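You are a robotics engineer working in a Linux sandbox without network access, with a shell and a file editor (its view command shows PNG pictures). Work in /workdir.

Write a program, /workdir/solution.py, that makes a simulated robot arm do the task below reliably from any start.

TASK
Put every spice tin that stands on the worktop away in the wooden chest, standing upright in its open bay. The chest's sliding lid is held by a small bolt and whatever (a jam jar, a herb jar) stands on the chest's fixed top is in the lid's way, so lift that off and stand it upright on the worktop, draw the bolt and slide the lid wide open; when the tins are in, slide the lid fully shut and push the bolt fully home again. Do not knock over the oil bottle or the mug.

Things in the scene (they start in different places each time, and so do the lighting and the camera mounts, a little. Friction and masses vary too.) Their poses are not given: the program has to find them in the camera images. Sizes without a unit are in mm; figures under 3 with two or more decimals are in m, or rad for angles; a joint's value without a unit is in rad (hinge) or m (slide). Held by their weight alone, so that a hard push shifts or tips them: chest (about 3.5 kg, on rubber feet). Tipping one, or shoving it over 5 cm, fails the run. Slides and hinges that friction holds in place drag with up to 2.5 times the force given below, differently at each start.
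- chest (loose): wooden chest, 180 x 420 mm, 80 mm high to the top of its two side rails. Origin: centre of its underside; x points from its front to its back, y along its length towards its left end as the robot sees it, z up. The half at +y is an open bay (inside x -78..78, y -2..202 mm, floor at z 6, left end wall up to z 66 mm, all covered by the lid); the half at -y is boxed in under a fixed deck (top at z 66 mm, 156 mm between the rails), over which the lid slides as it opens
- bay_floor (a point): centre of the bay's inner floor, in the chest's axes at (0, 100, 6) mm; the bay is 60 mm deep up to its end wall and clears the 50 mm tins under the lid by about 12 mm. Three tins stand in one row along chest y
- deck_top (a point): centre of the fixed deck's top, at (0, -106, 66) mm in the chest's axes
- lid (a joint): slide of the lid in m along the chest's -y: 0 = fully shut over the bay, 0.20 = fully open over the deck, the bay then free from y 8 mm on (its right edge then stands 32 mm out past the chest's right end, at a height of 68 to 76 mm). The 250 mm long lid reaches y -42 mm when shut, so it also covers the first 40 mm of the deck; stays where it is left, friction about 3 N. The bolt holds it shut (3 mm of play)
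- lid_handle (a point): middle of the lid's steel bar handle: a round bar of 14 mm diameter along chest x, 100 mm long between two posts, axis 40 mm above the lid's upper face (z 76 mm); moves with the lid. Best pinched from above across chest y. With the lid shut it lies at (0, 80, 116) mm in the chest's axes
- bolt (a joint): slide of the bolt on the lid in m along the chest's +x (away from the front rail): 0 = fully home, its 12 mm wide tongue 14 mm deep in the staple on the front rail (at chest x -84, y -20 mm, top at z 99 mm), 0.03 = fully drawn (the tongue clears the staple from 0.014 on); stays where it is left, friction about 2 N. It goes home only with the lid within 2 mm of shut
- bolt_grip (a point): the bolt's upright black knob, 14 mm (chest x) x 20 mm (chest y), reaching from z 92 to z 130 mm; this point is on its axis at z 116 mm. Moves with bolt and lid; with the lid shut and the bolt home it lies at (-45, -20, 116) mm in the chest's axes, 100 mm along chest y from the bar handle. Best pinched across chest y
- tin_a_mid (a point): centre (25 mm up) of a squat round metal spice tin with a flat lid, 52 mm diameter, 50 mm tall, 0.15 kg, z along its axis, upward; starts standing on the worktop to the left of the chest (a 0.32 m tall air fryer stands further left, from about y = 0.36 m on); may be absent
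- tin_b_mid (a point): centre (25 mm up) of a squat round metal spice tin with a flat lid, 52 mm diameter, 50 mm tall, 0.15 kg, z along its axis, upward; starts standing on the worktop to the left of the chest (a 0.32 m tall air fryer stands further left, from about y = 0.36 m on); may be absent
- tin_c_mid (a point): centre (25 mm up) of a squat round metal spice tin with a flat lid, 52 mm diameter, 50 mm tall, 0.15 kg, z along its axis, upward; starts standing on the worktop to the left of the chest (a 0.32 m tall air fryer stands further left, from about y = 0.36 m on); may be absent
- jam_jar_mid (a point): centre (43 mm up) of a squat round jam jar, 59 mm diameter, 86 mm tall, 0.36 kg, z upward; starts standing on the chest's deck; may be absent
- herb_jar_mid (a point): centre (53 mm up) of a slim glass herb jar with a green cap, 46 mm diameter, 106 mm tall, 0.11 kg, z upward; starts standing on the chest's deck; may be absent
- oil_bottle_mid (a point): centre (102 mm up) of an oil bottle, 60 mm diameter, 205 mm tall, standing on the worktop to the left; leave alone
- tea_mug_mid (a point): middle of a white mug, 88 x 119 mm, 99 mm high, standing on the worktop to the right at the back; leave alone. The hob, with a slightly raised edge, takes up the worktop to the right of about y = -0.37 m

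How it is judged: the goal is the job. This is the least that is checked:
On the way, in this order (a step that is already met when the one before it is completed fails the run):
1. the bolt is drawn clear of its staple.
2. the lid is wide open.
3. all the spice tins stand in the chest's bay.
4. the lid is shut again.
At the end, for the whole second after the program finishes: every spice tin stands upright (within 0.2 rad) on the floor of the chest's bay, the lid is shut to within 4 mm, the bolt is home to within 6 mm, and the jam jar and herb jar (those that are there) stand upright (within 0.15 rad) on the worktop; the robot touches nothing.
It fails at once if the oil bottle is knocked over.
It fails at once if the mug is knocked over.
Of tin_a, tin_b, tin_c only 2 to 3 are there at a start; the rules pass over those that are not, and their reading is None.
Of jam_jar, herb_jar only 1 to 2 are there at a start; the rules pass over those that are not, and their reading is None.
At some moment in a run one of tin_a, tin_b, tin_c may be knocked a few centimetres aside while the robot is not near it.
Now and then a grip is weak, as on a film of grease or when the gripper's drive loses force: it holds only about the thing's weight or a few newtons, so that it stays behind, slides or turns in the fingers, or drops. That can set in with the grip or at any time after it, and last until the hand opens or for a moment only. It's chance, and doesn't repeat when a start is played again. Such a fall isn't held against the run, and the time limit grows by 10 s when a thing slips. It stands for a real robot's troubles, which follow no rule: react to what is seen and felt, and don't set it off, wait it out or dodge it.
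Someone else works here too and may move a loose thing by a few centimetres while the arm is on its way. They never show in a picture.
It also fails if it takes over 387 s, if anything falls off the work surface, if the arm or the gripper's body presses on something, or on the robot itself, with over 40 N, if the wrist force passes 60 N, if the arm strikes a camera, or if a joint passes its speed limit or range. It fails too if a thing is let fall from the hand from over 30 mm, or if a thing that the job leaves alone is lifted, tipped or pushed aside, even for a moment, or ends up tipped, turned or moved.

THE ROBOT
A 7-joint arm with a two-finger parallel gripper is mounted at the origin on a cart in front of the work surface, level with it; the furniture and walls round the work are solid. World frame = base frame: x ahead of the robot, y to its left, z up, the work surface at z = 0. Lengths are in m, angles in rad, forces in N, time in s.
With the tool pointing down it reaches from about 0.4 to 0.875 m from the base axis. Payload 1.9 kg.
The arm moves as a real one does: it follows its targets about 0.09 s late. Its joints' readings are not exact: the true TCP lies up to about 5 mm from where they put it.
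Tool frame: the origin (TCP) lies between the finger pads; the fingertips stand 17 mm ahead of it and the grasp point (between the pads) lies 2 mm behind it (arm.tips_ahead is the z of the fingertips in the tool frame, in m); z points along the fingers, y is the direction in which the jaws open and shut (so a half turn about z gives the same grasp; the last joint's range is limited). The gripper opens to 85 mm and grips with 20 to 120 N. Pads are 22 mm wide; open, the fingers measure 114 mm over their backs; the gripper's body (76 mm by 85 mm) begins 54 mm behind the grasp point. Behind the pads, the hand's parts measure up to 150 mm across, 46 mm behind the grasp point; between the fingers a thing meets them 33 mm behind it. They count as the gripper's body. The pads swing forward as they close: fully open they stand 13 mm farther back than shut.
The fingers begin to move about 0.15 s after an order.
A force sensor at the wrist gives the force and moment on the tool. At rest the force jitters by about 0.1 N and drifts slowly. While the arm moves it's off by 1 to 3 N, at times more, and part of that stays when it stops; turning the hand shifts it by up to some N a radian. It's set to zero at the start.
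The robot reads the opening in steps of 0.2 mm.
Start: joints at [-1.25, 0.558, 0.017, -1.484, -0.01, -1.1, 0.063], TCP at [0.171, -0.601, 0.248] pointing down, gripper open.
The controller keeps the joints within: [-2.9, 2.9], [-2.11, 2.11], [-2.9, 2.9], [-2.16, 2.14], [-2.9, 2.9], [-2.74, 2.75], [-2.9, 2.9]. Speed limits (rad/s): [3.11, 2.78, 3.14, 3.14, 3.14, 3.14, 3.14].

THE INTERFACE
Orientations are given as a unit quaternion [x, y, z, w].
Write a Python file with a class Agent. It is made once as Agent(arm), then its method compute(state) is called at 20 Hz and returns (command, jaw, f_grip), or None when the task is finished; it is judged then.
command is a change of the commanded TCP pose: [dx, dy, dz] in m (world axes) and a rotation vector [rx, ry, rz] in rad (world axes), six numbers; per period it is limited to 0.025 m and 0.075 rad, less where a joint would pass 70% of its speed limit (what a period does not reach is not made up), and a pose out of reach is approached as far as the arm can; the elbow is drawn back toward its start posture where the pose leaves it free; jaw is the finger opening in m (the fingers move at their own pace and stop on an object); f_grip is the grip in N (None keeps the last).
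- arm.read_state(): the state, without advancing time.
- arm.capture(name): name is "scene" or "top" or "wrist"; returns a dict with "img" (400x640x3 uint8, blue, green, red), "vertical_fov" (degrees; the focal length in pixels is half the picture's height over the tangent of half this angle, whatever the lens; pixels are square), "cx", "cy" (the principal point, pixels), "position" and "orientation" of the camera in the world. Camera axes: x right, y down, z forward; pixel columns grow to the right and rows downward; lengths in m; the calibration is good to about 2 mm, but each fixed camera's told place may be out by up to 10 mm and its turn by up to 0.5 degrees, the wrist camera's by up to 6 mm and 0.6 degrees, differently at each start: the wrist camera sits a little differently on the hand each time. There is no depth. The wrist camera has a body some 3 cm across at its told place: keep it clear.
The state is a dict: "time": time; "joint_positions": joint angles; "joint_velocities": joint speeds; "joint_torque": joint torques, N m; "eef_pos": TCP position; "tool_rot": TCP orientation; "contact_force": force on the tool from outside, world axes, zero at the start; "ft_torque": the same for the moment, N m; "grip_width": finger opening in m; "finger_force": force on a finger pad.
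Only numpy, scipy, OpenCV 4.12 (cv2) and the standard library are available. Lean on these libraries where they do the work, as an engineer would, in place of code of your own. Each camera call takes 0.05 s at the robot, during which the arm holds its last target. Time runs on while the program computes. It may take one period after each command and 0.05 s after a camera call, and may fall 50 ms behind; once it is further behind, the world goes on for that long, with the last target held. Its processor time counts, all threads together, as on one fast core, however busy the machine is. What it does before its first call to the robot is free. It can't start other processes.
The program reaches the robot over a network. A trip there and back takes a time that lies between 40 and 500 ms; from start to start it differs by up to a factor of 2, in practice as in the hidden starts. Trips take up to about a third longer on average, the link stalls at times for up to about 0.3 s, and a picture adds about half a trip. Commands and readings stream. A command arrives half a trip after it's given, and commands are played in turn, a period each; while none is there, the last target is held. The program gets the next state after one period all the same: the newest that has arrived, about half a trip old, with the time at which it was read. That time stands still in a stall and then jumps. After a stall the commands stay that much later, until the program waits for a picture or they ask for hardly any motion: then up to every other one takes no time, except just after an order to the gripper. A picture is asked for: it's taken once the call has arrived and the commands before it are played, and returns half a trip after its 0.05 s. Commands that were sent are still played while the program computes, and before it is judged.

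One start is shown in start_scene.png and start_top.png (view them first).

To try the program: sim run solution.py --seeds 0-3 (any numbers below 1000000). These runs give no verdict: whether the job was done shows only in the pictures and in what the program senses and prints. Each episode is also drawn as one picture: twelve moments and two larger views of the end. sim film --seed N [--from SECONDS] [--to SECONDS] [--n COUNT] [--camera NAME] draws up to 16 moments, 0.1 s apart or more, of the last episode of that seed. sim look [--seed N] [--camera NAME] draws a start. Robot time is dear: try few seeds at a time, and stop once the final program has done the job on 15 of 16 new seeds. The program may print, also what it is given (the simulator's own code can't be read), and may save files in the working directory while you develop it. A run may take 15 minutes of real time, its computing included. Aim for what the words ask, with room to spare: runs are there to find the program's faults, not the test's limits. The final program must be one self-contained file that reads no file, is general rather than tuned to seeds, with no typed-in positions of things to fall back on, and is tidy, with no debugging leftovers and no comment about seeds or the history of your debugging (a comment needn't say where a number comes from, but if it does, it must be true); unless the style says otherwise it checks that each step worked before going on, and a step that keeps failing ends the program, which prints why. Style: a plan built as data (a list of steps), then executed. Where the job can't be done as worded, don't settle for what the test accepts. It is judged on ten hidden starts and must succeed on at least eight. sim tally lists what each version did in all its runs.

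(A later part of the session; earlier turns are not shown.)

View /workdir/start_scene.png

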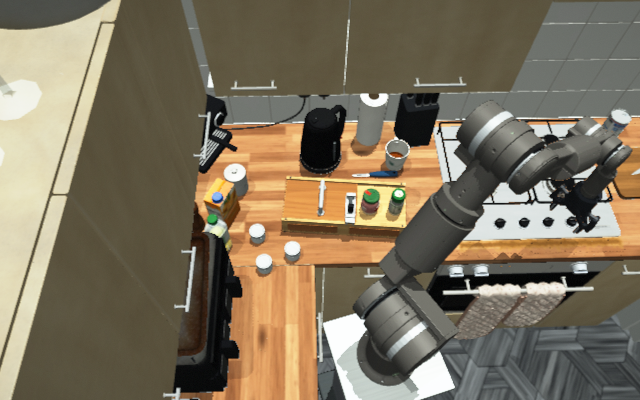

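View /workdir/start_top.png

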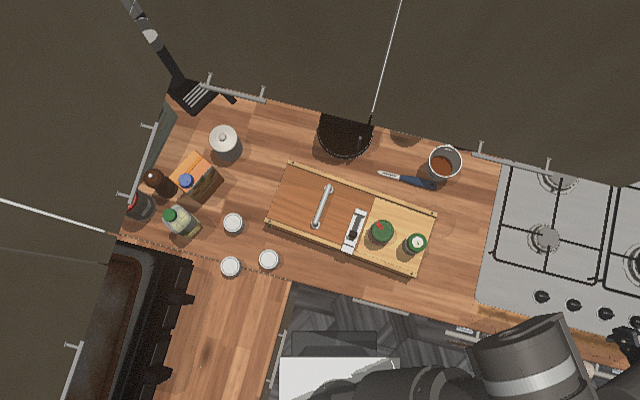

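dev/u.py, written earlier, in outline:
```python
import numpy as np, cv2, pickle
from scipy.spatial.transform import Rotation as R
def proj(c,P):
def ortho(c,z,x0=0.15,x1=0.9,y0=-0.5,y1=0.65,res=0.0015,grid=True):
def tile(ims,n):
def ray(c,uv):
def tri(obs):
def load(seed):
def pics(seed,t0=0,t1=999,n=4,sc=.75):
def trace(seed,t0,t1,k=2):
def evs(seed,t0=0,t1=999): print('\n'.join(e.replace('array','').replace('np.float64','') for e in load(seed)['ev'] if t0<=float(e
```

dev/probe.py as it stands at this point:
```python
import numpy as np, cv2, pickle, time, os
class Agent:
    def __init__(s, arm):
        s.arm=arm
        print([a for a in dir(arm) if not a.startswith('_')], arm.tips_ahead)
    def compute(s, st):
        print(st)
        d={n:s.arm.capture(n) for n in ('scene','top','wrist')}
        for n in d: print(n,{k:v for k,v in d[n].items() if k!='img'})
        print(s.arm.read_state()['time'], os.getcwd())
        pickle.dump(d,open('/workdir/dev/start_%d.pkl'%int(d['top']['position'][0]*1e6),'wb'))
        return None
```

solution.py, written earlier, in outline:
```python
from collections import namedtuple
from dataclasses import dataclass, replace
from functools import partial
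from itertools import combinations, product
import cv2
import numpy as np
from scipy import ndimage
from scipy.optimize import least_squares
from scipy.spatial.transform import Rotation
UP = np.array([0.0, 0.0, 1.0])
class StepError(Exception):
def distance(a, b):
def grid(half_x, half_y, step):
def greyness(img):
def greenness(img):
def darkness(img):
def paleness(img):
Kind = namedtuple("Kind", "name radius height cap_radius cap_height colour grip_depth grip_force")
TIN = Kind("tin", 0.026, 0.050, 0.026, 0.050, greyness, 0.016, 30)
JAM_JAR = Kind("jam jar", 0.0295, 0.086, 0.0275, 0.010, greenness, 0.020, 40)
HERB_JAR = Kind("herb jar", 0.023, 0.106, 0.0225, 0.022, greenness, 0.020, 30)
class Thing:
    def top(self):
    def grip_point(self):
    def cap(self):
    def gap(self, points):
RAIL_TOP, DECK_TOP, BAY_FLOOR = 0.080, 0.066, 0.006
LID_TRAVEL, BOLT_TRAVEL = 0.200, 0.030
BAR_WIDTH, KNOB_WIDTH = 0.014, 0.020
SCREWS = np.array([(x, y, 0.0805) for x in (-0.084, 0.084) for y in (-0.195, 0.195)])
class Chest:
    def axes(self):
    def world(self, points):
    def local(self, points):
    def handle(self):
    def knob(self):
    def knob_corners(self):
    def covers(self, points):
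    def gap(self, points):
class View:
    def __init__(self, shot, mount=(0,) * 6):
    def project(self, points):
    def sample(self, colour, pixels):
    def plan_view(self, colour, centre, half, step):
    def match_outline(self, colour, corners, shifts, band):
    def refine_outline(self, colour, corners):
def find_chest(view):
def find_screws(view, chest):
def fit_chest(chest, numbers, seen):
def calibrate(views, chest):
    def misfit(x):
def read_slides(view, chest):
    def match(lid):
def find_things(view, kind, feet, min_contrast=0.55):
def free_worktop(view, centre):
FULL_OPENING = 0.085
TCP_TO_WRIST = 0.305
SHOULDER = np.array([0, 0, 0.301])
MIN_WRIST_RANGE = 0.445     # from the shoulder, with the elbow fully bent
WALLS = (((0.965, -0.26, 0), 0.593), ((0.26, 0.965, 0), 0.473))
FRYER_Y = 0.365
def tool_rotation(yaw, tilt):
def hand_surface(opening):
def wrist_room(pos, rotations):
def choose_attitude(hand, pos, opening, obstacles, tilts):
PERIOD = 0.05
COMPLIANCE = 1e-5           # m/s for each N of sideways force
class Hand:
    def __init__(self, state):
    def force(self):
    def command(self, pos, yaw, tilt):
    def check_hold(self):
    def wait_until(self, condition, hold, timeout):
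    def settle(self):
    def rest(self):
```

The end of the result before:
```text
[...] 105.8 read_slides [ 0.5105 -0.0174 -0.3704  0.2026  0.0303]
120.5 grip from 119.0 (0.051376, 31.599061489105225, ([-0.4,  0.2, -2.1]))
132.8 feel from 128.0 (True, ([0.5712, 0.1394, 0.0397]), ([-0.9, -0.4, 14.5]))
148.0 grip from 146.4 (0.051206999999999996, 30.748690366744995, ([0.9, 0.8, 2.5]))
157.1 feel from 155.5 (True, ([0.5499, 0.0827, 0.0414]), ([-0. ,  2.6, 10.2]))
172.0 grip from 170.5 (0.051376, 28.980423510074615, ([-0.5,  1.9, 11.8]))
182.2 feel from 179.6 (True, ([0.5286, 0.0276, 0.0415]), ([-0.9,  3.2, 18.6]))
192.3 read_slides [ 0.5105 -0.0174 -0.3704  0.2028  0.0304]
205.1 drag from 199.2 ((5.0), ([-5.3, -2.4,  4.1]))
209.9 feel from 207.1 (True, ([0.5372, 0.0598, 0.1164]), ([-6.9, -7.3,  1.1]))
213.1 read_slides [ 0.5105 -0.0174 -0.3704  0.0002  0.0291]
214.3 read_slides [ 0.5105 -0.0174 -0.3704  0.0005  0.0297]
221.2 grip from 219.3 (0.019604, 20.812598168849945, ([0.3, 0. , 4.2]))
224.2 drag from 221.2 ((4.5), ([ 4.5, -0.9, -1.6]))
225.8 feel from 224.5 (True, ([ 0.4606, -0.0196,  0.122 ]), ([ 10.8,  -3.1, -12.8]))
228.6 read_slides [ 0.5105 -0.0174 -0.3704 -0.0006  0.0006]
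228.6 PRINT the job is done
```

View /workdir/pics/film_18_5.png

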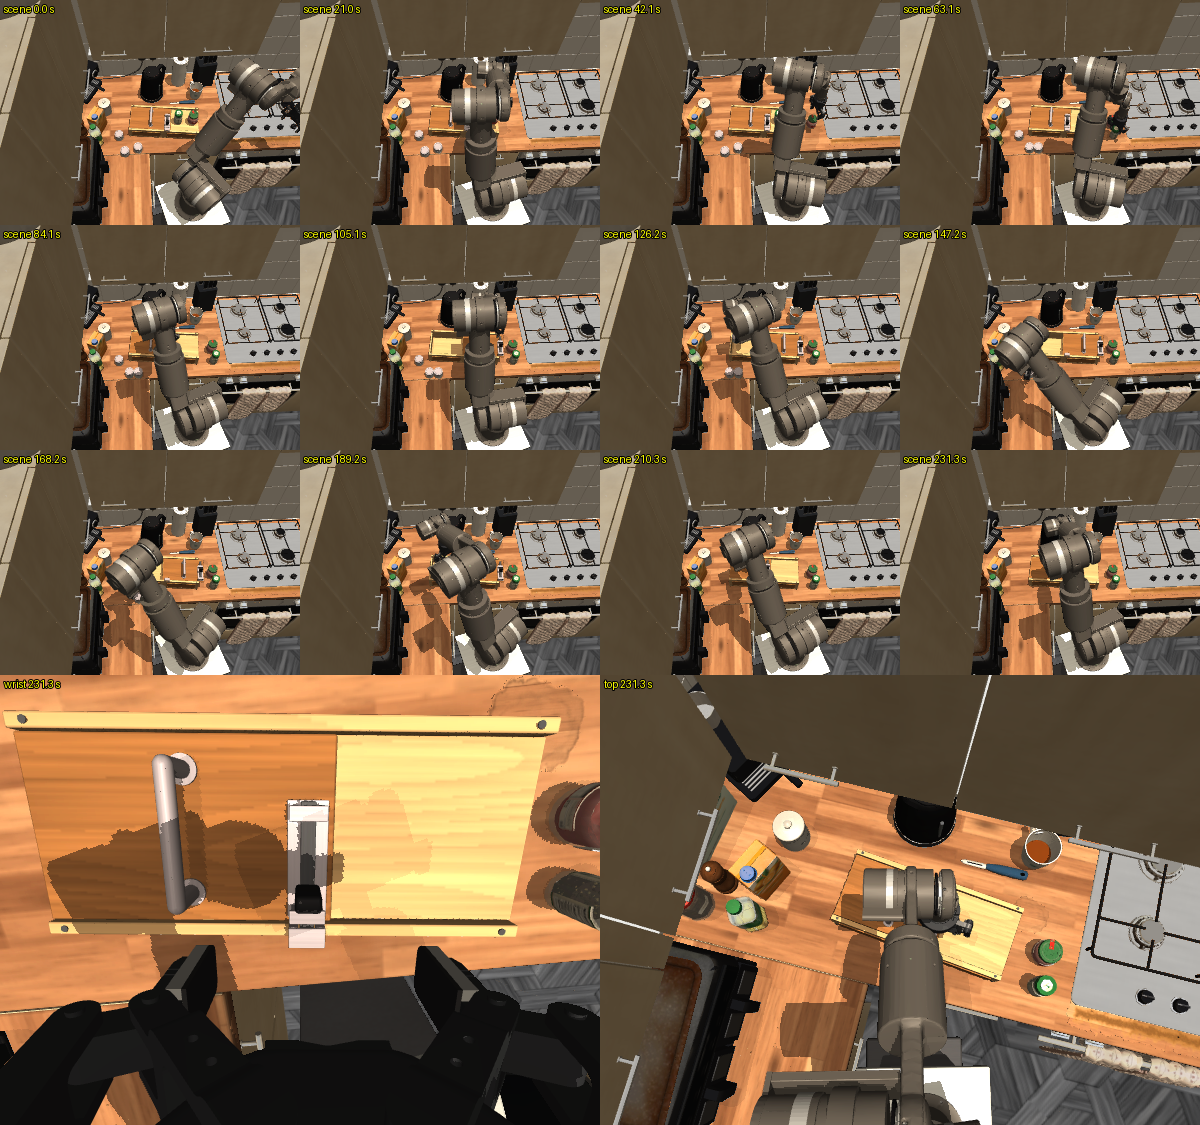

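```bash
cd /workdir/dev; python3 -c "
from u import *
trace(4,29,46,8);print();trace(3,50,53,3);evs(5,106,175)
ims=[c['img'] for t,_,c in load(4)['pics'] if 24<t<51]+[c['img'] for t,_,c in load(5)['pics'] if 109<t<156 and not 135<t<138.5]
cv2.imwrite('a.png',tile(ims,3))" | grep -v screws
```

View /workdir/dev/a.png

```text
29.02 p 469.8 -100.5 151.6 lead 0.2 -0.4 0.4 F -0.2 0.3 -0.1 w 66.1 ff 0.0
29.44 p 469.7 -100.6 151.3 lead 0.3 -0.3 0.7 F 0.1 0.6 -0.1 w 53.1 ff 0.0
29.77 p 469.7 -101.0 151.6 lead 0.3 0.1 0.4 F 0.4 -0.2 0.1 w 44.6 ff 30.6
30.23 p 470.4 -101.1 152.3 lead -0.4 0.2 1.1 F 0.0 0.4 -1.4 w 44.8 ff 22.5
30.63 p 469.6 -101.2 152.4 lead 0.4 0.3 4.2 F -0.1 0.8 -1.3 w 44.8 ff 22.4
31.03 p 468.4 -101.0 155.1 lead 1.7 0.1 12.6 F -0.4 0.4 -1.4 w 44.8 ff 22.4
31.43 p 467.8 -100.8 158.6 lead 2.1 -0.5 27.4 F -0.3 0.4 -1.9 w 44.8 ff 22.4
31.84 p 470.5 -101.2 185.6 lead -9.2 -30.4 0.4 F 0.2 0.2 -0.7 w 44.8 ff 22.4
32.24 p 466.9 -115.2 187.0 lead -24.0 -81.4 -1.0 F 0.0 0.7 -1.3 w 44.8 ff 22.4
32.62 p 449.3 -170.7 187.6 lead -26.0 -95.1 -1.6 F -2.1 -0.1 -0.8 w 44.8 ff 22.4
33.03 p 427.9 -244.9 187.9 lead -16.2 -62.0 -2.0 F -0.2 -0.1 -1.5 w 44.8 ff 22.4
33.43 p 410.8 -301.2 187.7 lead -0.2 -9.3 -1.7 F -0.0 -0.9 -1.0 w 44.8 ff 22.4
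33.83 p 410.6 -310.7 186.0 lead 0.1 0.2 -0.0 F 0.1 0.5 -1.3 w 44.8 ff 22.4
34.20 p 411.7 -310.0 185.5 lead -1.1 -0.6 0.5 F -0.0 0.3 -1.1 w 44.8 ff 22.4
35.38 p 410.4 -310.5 186.2 lead 0.5 0.1 -11.7 F 0.1 0.2 -0.1 w 44.8 ff 22.4
35.79 p 411.4 -311.2 182.0 lead -0.6 0.7 -40.6 F 0.9 0.5 0.2 w 44.8 ff 22.4
36.12 p 410.4 -311.7 159.2 lead 0.3 1.2 -52.6 F -0.6 1.0 -0.2 w 44.8 ff 22.4
36.60 p 410.2 -311.0 114.9 lead 0.5 0.5 -22.9 F -0.5 0.3 0.2 w 44.8 ff 22.4
36.96 p 410.1 -310.7 94.2 lead 0.5 0.2 -2.2 F 0.3 0.2 -0.2 w 44.8 ff 22.4
37.27 p 410.3 -310.7 92.1 lead 0.3 0.2 -1.3 F -0.0 0.2 -0.3 w 44.8 ff 22.4
37.79 p 410.4 -310.7 92.0 lead 0.3 0.2 -1.4 F 0.1 0.2 -0.6 w 44.8 ff 22.4
38.16 p 410.5 -310.3 91.4 lead 0.2 -0.2 -1.4 F -0.1 0.2 -0.1 w 44.8 ff 22.4
38.60 p 410.2 -310.5 90.2 lead 0.5 0.0 -1.4 F 0.2 0.1 -0.1 w 44.8 ff 22.4
38.98 p 410.9 -310.4 89.1 lead -0.3 -0.1 -1.4 F -0.2 0.0 -0.7 w 44.8 ff 22.4
39.35 p 410.7 -311.0 89.1 lead -0.1 0.5 -1.4 F -0.2 0.4 -0.0 w 44.8 ff 22.4
39.79 p 409.9 -310.5 87.6 lead 0.8 -0.0 -1.4 F -0.1 0.5 -0.6 w 44.8 ff 22.4
40.19 p 410.4 -310.7 86.5 lead 0.2 0.2 -1.4 F -0.1 0.3 -0.3 w 44.8 ff 22.4
40.58 p 410.4 -311.2 86.5 lead 0.2 0.7 -1.4 F 0.2 0.0 -0.1 w 44.8 ff 22.4
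41.00 p 410.8 -311.0 85.4 lead -0.1 0.5 -1.4 F 0.3 -0.4 3.2 w 44.8 ff 22.6
41.38 p 410.1 -310.7 84.4 lead 0.5 0.2 -1.4 F 0.1 0.5 2.9 w 44.8 ff 22.4
41.79 p 410.2 -311.0 83.8 lead 0.5 0.5 -1.4 F 0.2 0.5 2.6 w 44.8 ff 22.3
42.17 p 410.6 -310.9 82.8 lead 0.0 0.4 -1.4 F -0.5 0.1 3.1 w 44.8 ff 22.4
42.60 p 409.9 -310.5 81.6 lead 0.8 -0.0 -0.9 F -0.1 -0.1 2.2 w 44.8 ff 14.2
42.99 p 410.0 -310.6 81.4 lead 0.6 0.1 -1.4 F -0.2 -0.0 2.0 w 44.6 ff 22.4
43.40 p 409.9 -311.3 80.2 lead 0.7 0.8 -1.4 F 0.6 0.4 2.6 w 44.6 ff 23.1
43.79 p 410.5 -311.1 79.2 lead 0.1 0.6 -1.4 F 0.2 0.3 2.6 w 44.6 ff 23.5
44.18 p 410.6 -311.1 79.1 lead 0.1 0.6 -1.4 F -0.4 0.1 2.7 w 44.6 ff 23.5
44.60 p 410.7 -311.3 78.4 lead -0.1 0.8 0.2 F -0.2 0.9 21.3 w 44.6 ff 31.6
44.97 p 410.4 -311.1 78.2 lead 0.2 0.6 0.4 F -0.7 0.3 0.7 w 50.4 ff 0.0
45.34 p 410.2 -310.6 78.0 lead 0.4 0.1 9.3 F -0.1 -0.0 0.4 w 60.0 ff 0.0
45.78 p 409.1 -309.7 78.3 lead 1.6 -0.8 60.1 F -0.3 -0.4 0.5 w 60.0 ff 0.0

50.01 p 464.8 -98.4 131.8 lead 0.1 -0.1 0.2 F -0.1 -0.0 -0.1 w 78.9 ff 0.0
50.17 p 464.8 -98.4 131.7 lead 0.0 -0.1 0.2 F -0.1 -0.1 -0.1 w 78.9 ff 0.0
50.33 p 464.9 -98.3 131.7 lead -0.0 -0.2 0.3 F -0.2 -0.0 -0.1 w 78.1 ff 0.0
50.48 p 464.9 -98.3 131.7 lead -0.0 -0.2 0.3 F -0.3 -0.1 0.0 w 73.3 ff 0.0
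50.63 p 464.9 -98.2 131.6 lead -0.1 -0.3 0.3 F -0.1 0.0 -0.1 w 68.8 ff 0.0
50.75 p 463.9 -98.1 131.2 lead 0.9 -0.5 0.7 F -0.4 0.0 -0.1 w 65.6 ff 0.0
50.92 p 464.0 -98.0 131.2 lead 0.8 -0.6 0.8 F 1.3 1.4 2.0 w 60.0 ff 0.9
51.00 p 464.1 -98.0 131.3 lead 0.8 -0.5 0.7 F -3.2 1.6 17.5 w 58.3 ff 15.8
51.23 p 464.2 -98.1 131.4 lead 0.7 -0.4 0.6 F -1.0 -1.7 14.2 w 57.0 ff 41.8
51.38 p 464.1 -98.0 131.3 lead 0.8 -0.5 1.3 F -0.2 -0.4 3.4 w 58.5 ff 12.6
51.49 p 464.1 -97.9 131.3 lead 0.7 -0.6 2.5 F -1.0 -1.3 4.1 w 58.6 ff 12.2
51.65 p 464.3 -98.1 131.3 lead 0.6 -0.4 3.9 F -1.4 0.8 3.8 w 58.6 ff 12.2
51.83 p 464.3 -98.2 131.3 lead 0.6 -0.3 5.0 F -0.2 1.4 3.1 w 58.6 ff 12.0
51.96 p 464.5 -98.5 132.0 lead 0.4 -0.0 4.9 F -1.2 -0.5 2.1 w 58.6 ff 9.2
52.12 p 464.8 -98.6 133.5 lead 0.0 0.1 5.4 F 0.6 0.4 11.8 w 56.4 ff 40.8
52.27 p 463.6 -98.3 134.5 lead 1.2 -0.2 13.2 F -0.2 0.1 -3.8 w 56.1 ff 42.3
52.43 p 462.8 -98.0 135.4 lead 2.1 -0.5 23.3 F -0.6 0.9 -3.8 w 56.1 ff 42.3
52.54 p 462.6 -98.3 135.9 lead 2.3 -0.2 29.5 F -0.2 0.4 -3.6 w 56.1 ff 42.3
52.69 p 462.4 -98.0 137.9 lead 1.6 -1.8 28.1 F 0.1 -0.1 -4.2 w 56.1 ff 42.3
52.88 p 464.3 -98.3 150.0 lead -5.0 -8.5 15.9 F -0.2 0.4 -3.9 w 56.1 ff 42.3
110.6 look_at_bay from 105.8 [([-0.1061,  0.2704,  0.    ]), ([-0.1848,  0.1972,  0.    ]), ([-0.1817,  0.145 ,  0.    ])]
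110.6 choose_attitude (([ 1.492 , -0.25  ,  0.0161]), ([0.5095, 0.2731, 0.034 ]))
120.5 grip from 119.0 (0.051376, 31.599061489105225, ([-0.4,  0.2, -2.1]))
120.5 choose_attitude (([ 1.239 , -0.25  ,  0.0053]), ([0.5713, 0.1392, 0.04  ]))
132.8 feel from 128.0 (True, ([0.5712, 0.1394, 0.0397]), ([-0.9, -0.4, 14.5]))
138.0 look_at_bay from 134.9 [([-0.1848,  0.1972,  0.    ]), ([-0.1814,  0.1453,  0.    ]), ([0.0004, 0.1678, 0.006 ])]
139.4 look_at_bay from 138.0 [([-0.1848,  0.1972,  0.    ]), ([-0.1815,  0.1453,  0.    ]), ([0.0004, 0.1678, 0.006 ])]
139.4 choose_attitude (([1.0177, 0.    , 0.0198]), ([0.4097, 0.2333, 0.034 ]))
148.0 grip from 146.4 (0.051206999999999996, 30.748690366744995, ([0.9, 0.8, 2.5]))
148.0 choose_attitude (([1.1504, 0.    , 0.0095]), ([0.5496, 0.0833, 0.04  ]))
157.1 feel from 155.5 (True, ([0.5499, 0.0827, 0.0414]), ([-0. ,  2.6, 10.2]))
162.3 look_at_bay from 159.4 [([-0.1815,  0.1438,  0.    ]), ([0.0004, 0.1679, 0.006 ]), ([0.0007, 0.1067, 0.006 ])]
164.0 look_at_bay from 162.3 [([-0.1814,  0.144 ,  0.    ]), ([0.0004, 0.1679, 0.006 ]), ([0.0006, 0.1067, 0.006 ])]
164.0 choose_attitude (([0.5343, 0.1   , 0.02  ]), ([0.3935, 0.1825, 0.034 ]))
172.0 grip from 170.5 (0.051376, 28.980423510074615, ([-0.5,  1.9, 11.8]))
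172.0 choose_attitude (([1.1518, 0.1   , 0.0078]), ([0.5279, 0.0274, 0.04  ]))
```

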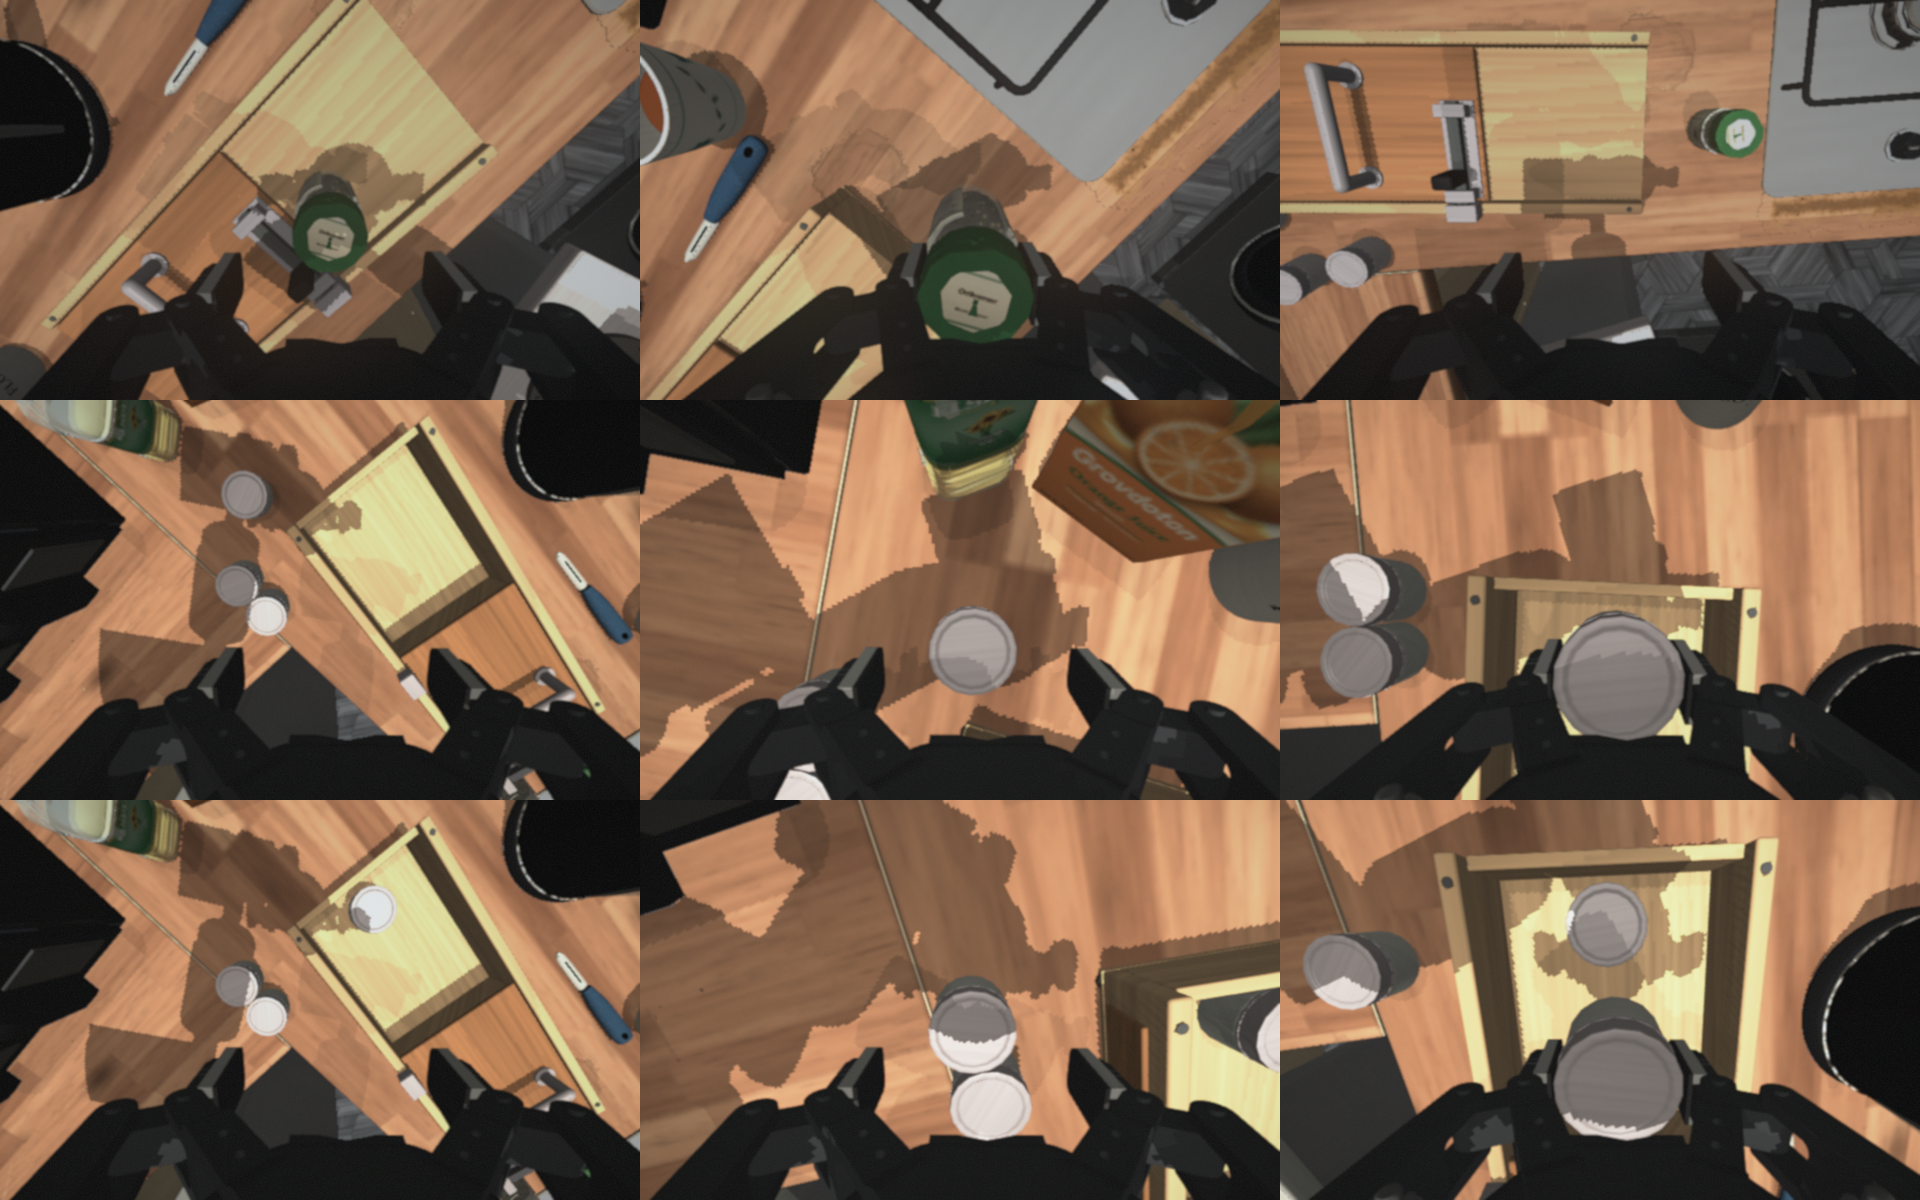

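```bash
cd /workdir; mkdir -p dev/st; cat > dev/probe.py <<'E'
import pickle
class Agent:
    def __init__(s, arm): s.arm=arm
    def compute(s, st):
        d={n:s.arm.capture(n) for n in ('top','wrist')}
        k=int(d['top']['position'][0]*1e6);print('REC',k,s.arm.read_state()['time'])
        pickle.dump(d,open('/workdir/dev/st/%d.pkl'%k,'wb'))
E
sim run dev/probe.py --seeds 8-39 | awk '/^seed [0-9]+:/{s=$2;sub(":","",s)} /REC/{print "mv dev/st/"$2".pkl dev/st/s"s".pkl; printf \""s":"$3" \""}' | sh; echo
cd dev; cat > t2.py <<'E'
import sys;sys.path.insert(0,'..')
from solution import *
import pickle,u
np.set_printoptions(suppress=True,precision=3,linewidth=200)
def warm(im): f=im.astype(np.float32);return (f[...,2]-f[...,0])/(f[...,2]+f[...,0]+4)
def gr(im): f=im.astype(np.float32);return (f[...,1]-f[...,2])/(f[...,2]+f[...,1]+10)
sc=lambda v,t: round(float(v.refine_outline(t.kind.colour,t.cap())[1]),2)
at=lambda v,f,p:round(float(np.median(v.sample(f,v.project(p+grid(.01,.01,.002))[None]))),2)
ims=[]
for i in range(8,40):
    d=pickle.load(open('st/s%d.pkl'%i,'rb'));v=View(d['top']);j=Job(None,None);j.chest=c=find_chest(v);j.update_jars(v);j.update_tins(v)
    w=d['wrist']['img'][95:105,190:210];dk=c.world((.05,-.12,.066))
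    print(i,np.array([c.x,c.y,c.yaw]),[sc(v,t) for t in j.tins],[(t.kind.name[0],sc(v,t),c.local(t.foot)[:2].round(3).tolist()) for t in j.jars],'tin',at(v,warm,j.tins[0].top),'deck',at(v,warm,dk),at(v,gr,dk),'hob',round(float(warm(w).mean()),2),round(float(gr(w).mean()),2))
    ims.append(cv2.putText(v.img[130:310,180:480].copy(),'%d: %d %d'%(i,len(j.tins),len(j.jars)),(90,15),0,.5,(0,255,255),2))
cv2.imwrite('a.png',u.tile(ims,6))
E
python3 t2.py
```

View /workdir/dev/a.png

```text
8:1.2083 9:0.725 10:1.2333 11:0.8667 12:0.7333 13:0.8 14:1.1917 15:1.175 16:0.9417 17:1.125 18:1.2417 19:1.15 20:1.175 21:1.0833 22:0.9583 23:0.7667 24:0.7083 25:0.7333 26:1.125 27:1.0833 28:0.7667 29:1.1083 30:0.85 31:1.1833 32:0.9167 33:0.95 34:0.875 35:1.3 36:0.95 37:1.1 38:0.825 39:1.05 
8 [ 0.512 -0.008 -0.4  ] [0.98, 0.95] [('j', 0.92, [-0.014, -0.086]), ('h', 0.99, [-0.018, -0.175])] tin -0.01 deck 0.23 -0.04 hob -0.01 0.01
9 [ 0.512 -0.004 -0.4  ] [0.98, 0.98, 0.96] [('j', 0.92, [-0.015, -0.173])] tin 0.02 deck 0.26 -0.09 hob 0.01 0.0
10 [ 0.512 -0.02  -0.38 ] [0.98, 0.97, 0.96] [('h', 0.95, [-0.032, -0.078])] tin 0.03 deck 0.29 -0.13 hob 0.07 -0.02
11 [ 0.488 -0.024 -0.2  ] [0.99, 0.98] [('j', 0.9, [-0.022, -0.169]), ('h', 1.0, [0.004, -0.085])] tin 0.03 deck 0.25 -0.1 hob 0.05 -0.02
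12 [ 0.508 -0.02  -0.22 ] [0.97, 0.97] [('h', 0.98, [-0.032, -0.172])] tin 0.0 deck 0.23 -0.07 hob 0.01 0.0
13 [ 0.516 -0.004 -0.42 ] [0.99, 0.98] [('h', 0.99, [-0.032, -0.08])] tin 0.02 deck 0.27 -0.11 hob 0.04 -0.01
14 [ 0.508 -0.008 -0.22 ] [1.0, 0.99, 0.98] [('j', 0.91, [-0.012, -0.174])] tin 0.03 deck 0.27 -0.11 hob 0.06 -0.02
15 [ 0.508  0.004 -0.4  ] [0.95, 0.94] [('j', 0.9, [-0.018, -0.168])] tin 0.01 deck 0.18 -0.02 hob 0.0 0.0
16 [ 0.5   -0.024 -0.34 ] [0.99, 0.98, 0.97] [('h', 1.0, [-0.033, -0.082])] tin 0.02 deck 0.25 -0.08 hob 0.0 0.0
17 [ 0.492  0.    -0.38 ] [0.97, 0.93] [('h', 0.95, [-0.041, -0.177])] tin 0.08 deck 0.31 -0.13 hob 0.05 0.01
18 [ 0.504  0.004 -0.4  ] [0.98, 0.96] [('j', 0.91, [-0.01, -0.169]), ('h', 0.99, [-0.007, -0.081])] tin 0.03 deck 0.27 -0.1 hob 0.07 -0.02
19 [ 0.508  0.016 -0.4  ] [0.95, 0.94] [('j', 0.91, [-0.036, -0.17]), ('h', 0.98, [-0.018, -0.081])] tin 0.05 deck 0.27 -0.12 hob 0.03 0.0
20 [ 0.496 -0.024 -0.3  ] [0.99, 0.97] [('h', 1.0, [-0.04, -0.084])] tin 0.02 deck 0.27 -0.11 hob 0.05 -0.01
21 [ 0.504 -0.024 -0.22 ] [0.98, 0.95] [('j', 0.91, [0.008, -0.088]), ('h', 0.96, [-0.021, -0.171])] tin 0.03 deck 0.25 -0.1 hob 0.02 -0.0
22 [ 0.504 -0.036 -0.26 ] [0.99, 0.98, 0.97] [('j', 0.91, [-0.03, -0.177]), ('h', 0.99, [-0.01, -0.081])] tin -0.0 deck 0.19 -0.02 hob -0.0 0.01
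23 [ 0.5   -0.012 -0.22 ] [0.98, 0.98] [('h', 0.99, [-0.009, -0.083])] tin 0.05 deck 0.29 -0.11 hob 0.09 -0.03
24 [ 0.488 -0.004 -0.3  ] [0.99, 0.98, 0.96] [('h', 0.99, [-0.021, -0.083])] tin 0.0 deck 0.18 -0.01 hob 0.01 0.0
25 [ 0.484 -0.036 -0.34 ] [0.98, 0.97, 0.96] [('h', 0.92, [0.002, -0.082])] tin 0.04 deck 0.26 -0.11 hob 0.04 -0.01
26 [ 0.492 -0.02  -0.26 ] [0.98, 0.97] [('j', 0.9, [-0.025, -0.075]), ('h', 0.95, [-0.006, -0.166])] tin 0.0 deck 0.23 -0.07 hob 0.01 -0.0
27 [ 0.508 -0.036 -0.32 ] [0.98, 0.98] [('j', 0.91, [0.007, -0.078]), ('h', 0.99, [0.01, -0.174])] tin 0.02 deck 0.27 -0.11 hob 0.01 0.0
28 [ 0.512  0.012 -0.4  ] [0.99, 0.99] [('j', 0.9, [-0.033, -0.17]), ('h', 0.99, [-0.012, -0.086])] tin 0.0 deck 0.23 -0.07 hob 0.02 -0.0
29 [ 0.488 -0.012 -0.34 ] [0.98, 0.97, 0.96] [('h', 0.99, [-0.039, -0.075])] tin 0.03 deck 0.29 -0.12 hob 0.06 -0.01
30 [ 0.484 -0.004 -0.28 ] [0.99, 0.97] [('j', 0.92, [-0.01, -0.174])] tin 0.02 deck 0.27 -0.1 hob 0.02 0.0
31 [ 0.524 -0.028 -0.32 ] [0.99, 0.98] [('j', 0.91, [-0.008, -0.173]), ('h', 0.99, [-0.039, -0.079])] tin -0.01 deck 0.23 -0.04 hob 0.02 0.01
32 [ 0.492  0.    -0.26 ] [0.98, 0.97, 0.96] [('h', 0.97, [-0.028, -0.17])] tin 0.0 deck 0.2 -0.04 hob 0.01 0.0
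33 [ 0.5   -0.012 -0.38 ] [0.99, 0.99] [('j', 0.92, [0.009, -0.174])] tin 0.0 deck 0.24 -0.09 hob 0.02 -0.01
34 [ 0.492 -0.004 -0.34 ] [0.98, 0.96] [('h', 0.94, [-0.034, -0.175])] tin 0.04 deck 0.23 -0.05 hob 0.01 0.01
35 [ 0.492 -0.024 -0.38 ] [0.97, 0.96, 0.94] [('h', 0.95, [-0.014, -0.169])] tin 0.04 deck 0.27 -0.11 hob 0.03 0.0
36 [ 0.488 -0.02  -0.32 ] [0.96, 0.95] [('j', 0.9, [-0.014, -0.085])] tin 0.04 deck 0.25 -0.07 hob 0.0 0.01
37 [ 0.516 -0.004 -0.26 ] [0.99, 0.99] [('h', 0.99, [-0.01, -0.175])] tin 0.01 deck 0.26 -0.09 hob 0.01 0.0
38 [ 0.52  -0.004 -0.3  ] [0.97, 0.97, 0.96] [('j', 0.92, [-0.025, -0.086])] tin 0.03 deck 0.22 -0.05 hob 0.0 0.01
39 [ 0.508 -0.016 -0.34 ] [0.98, 0.98, 0.98] [('j', 0.9, [-0.031, -0.175]), ('h', 1.0, [0.006, -0.078])] tin -0.0 deck 0.26 -0.1 hob 0.0 0.0
```

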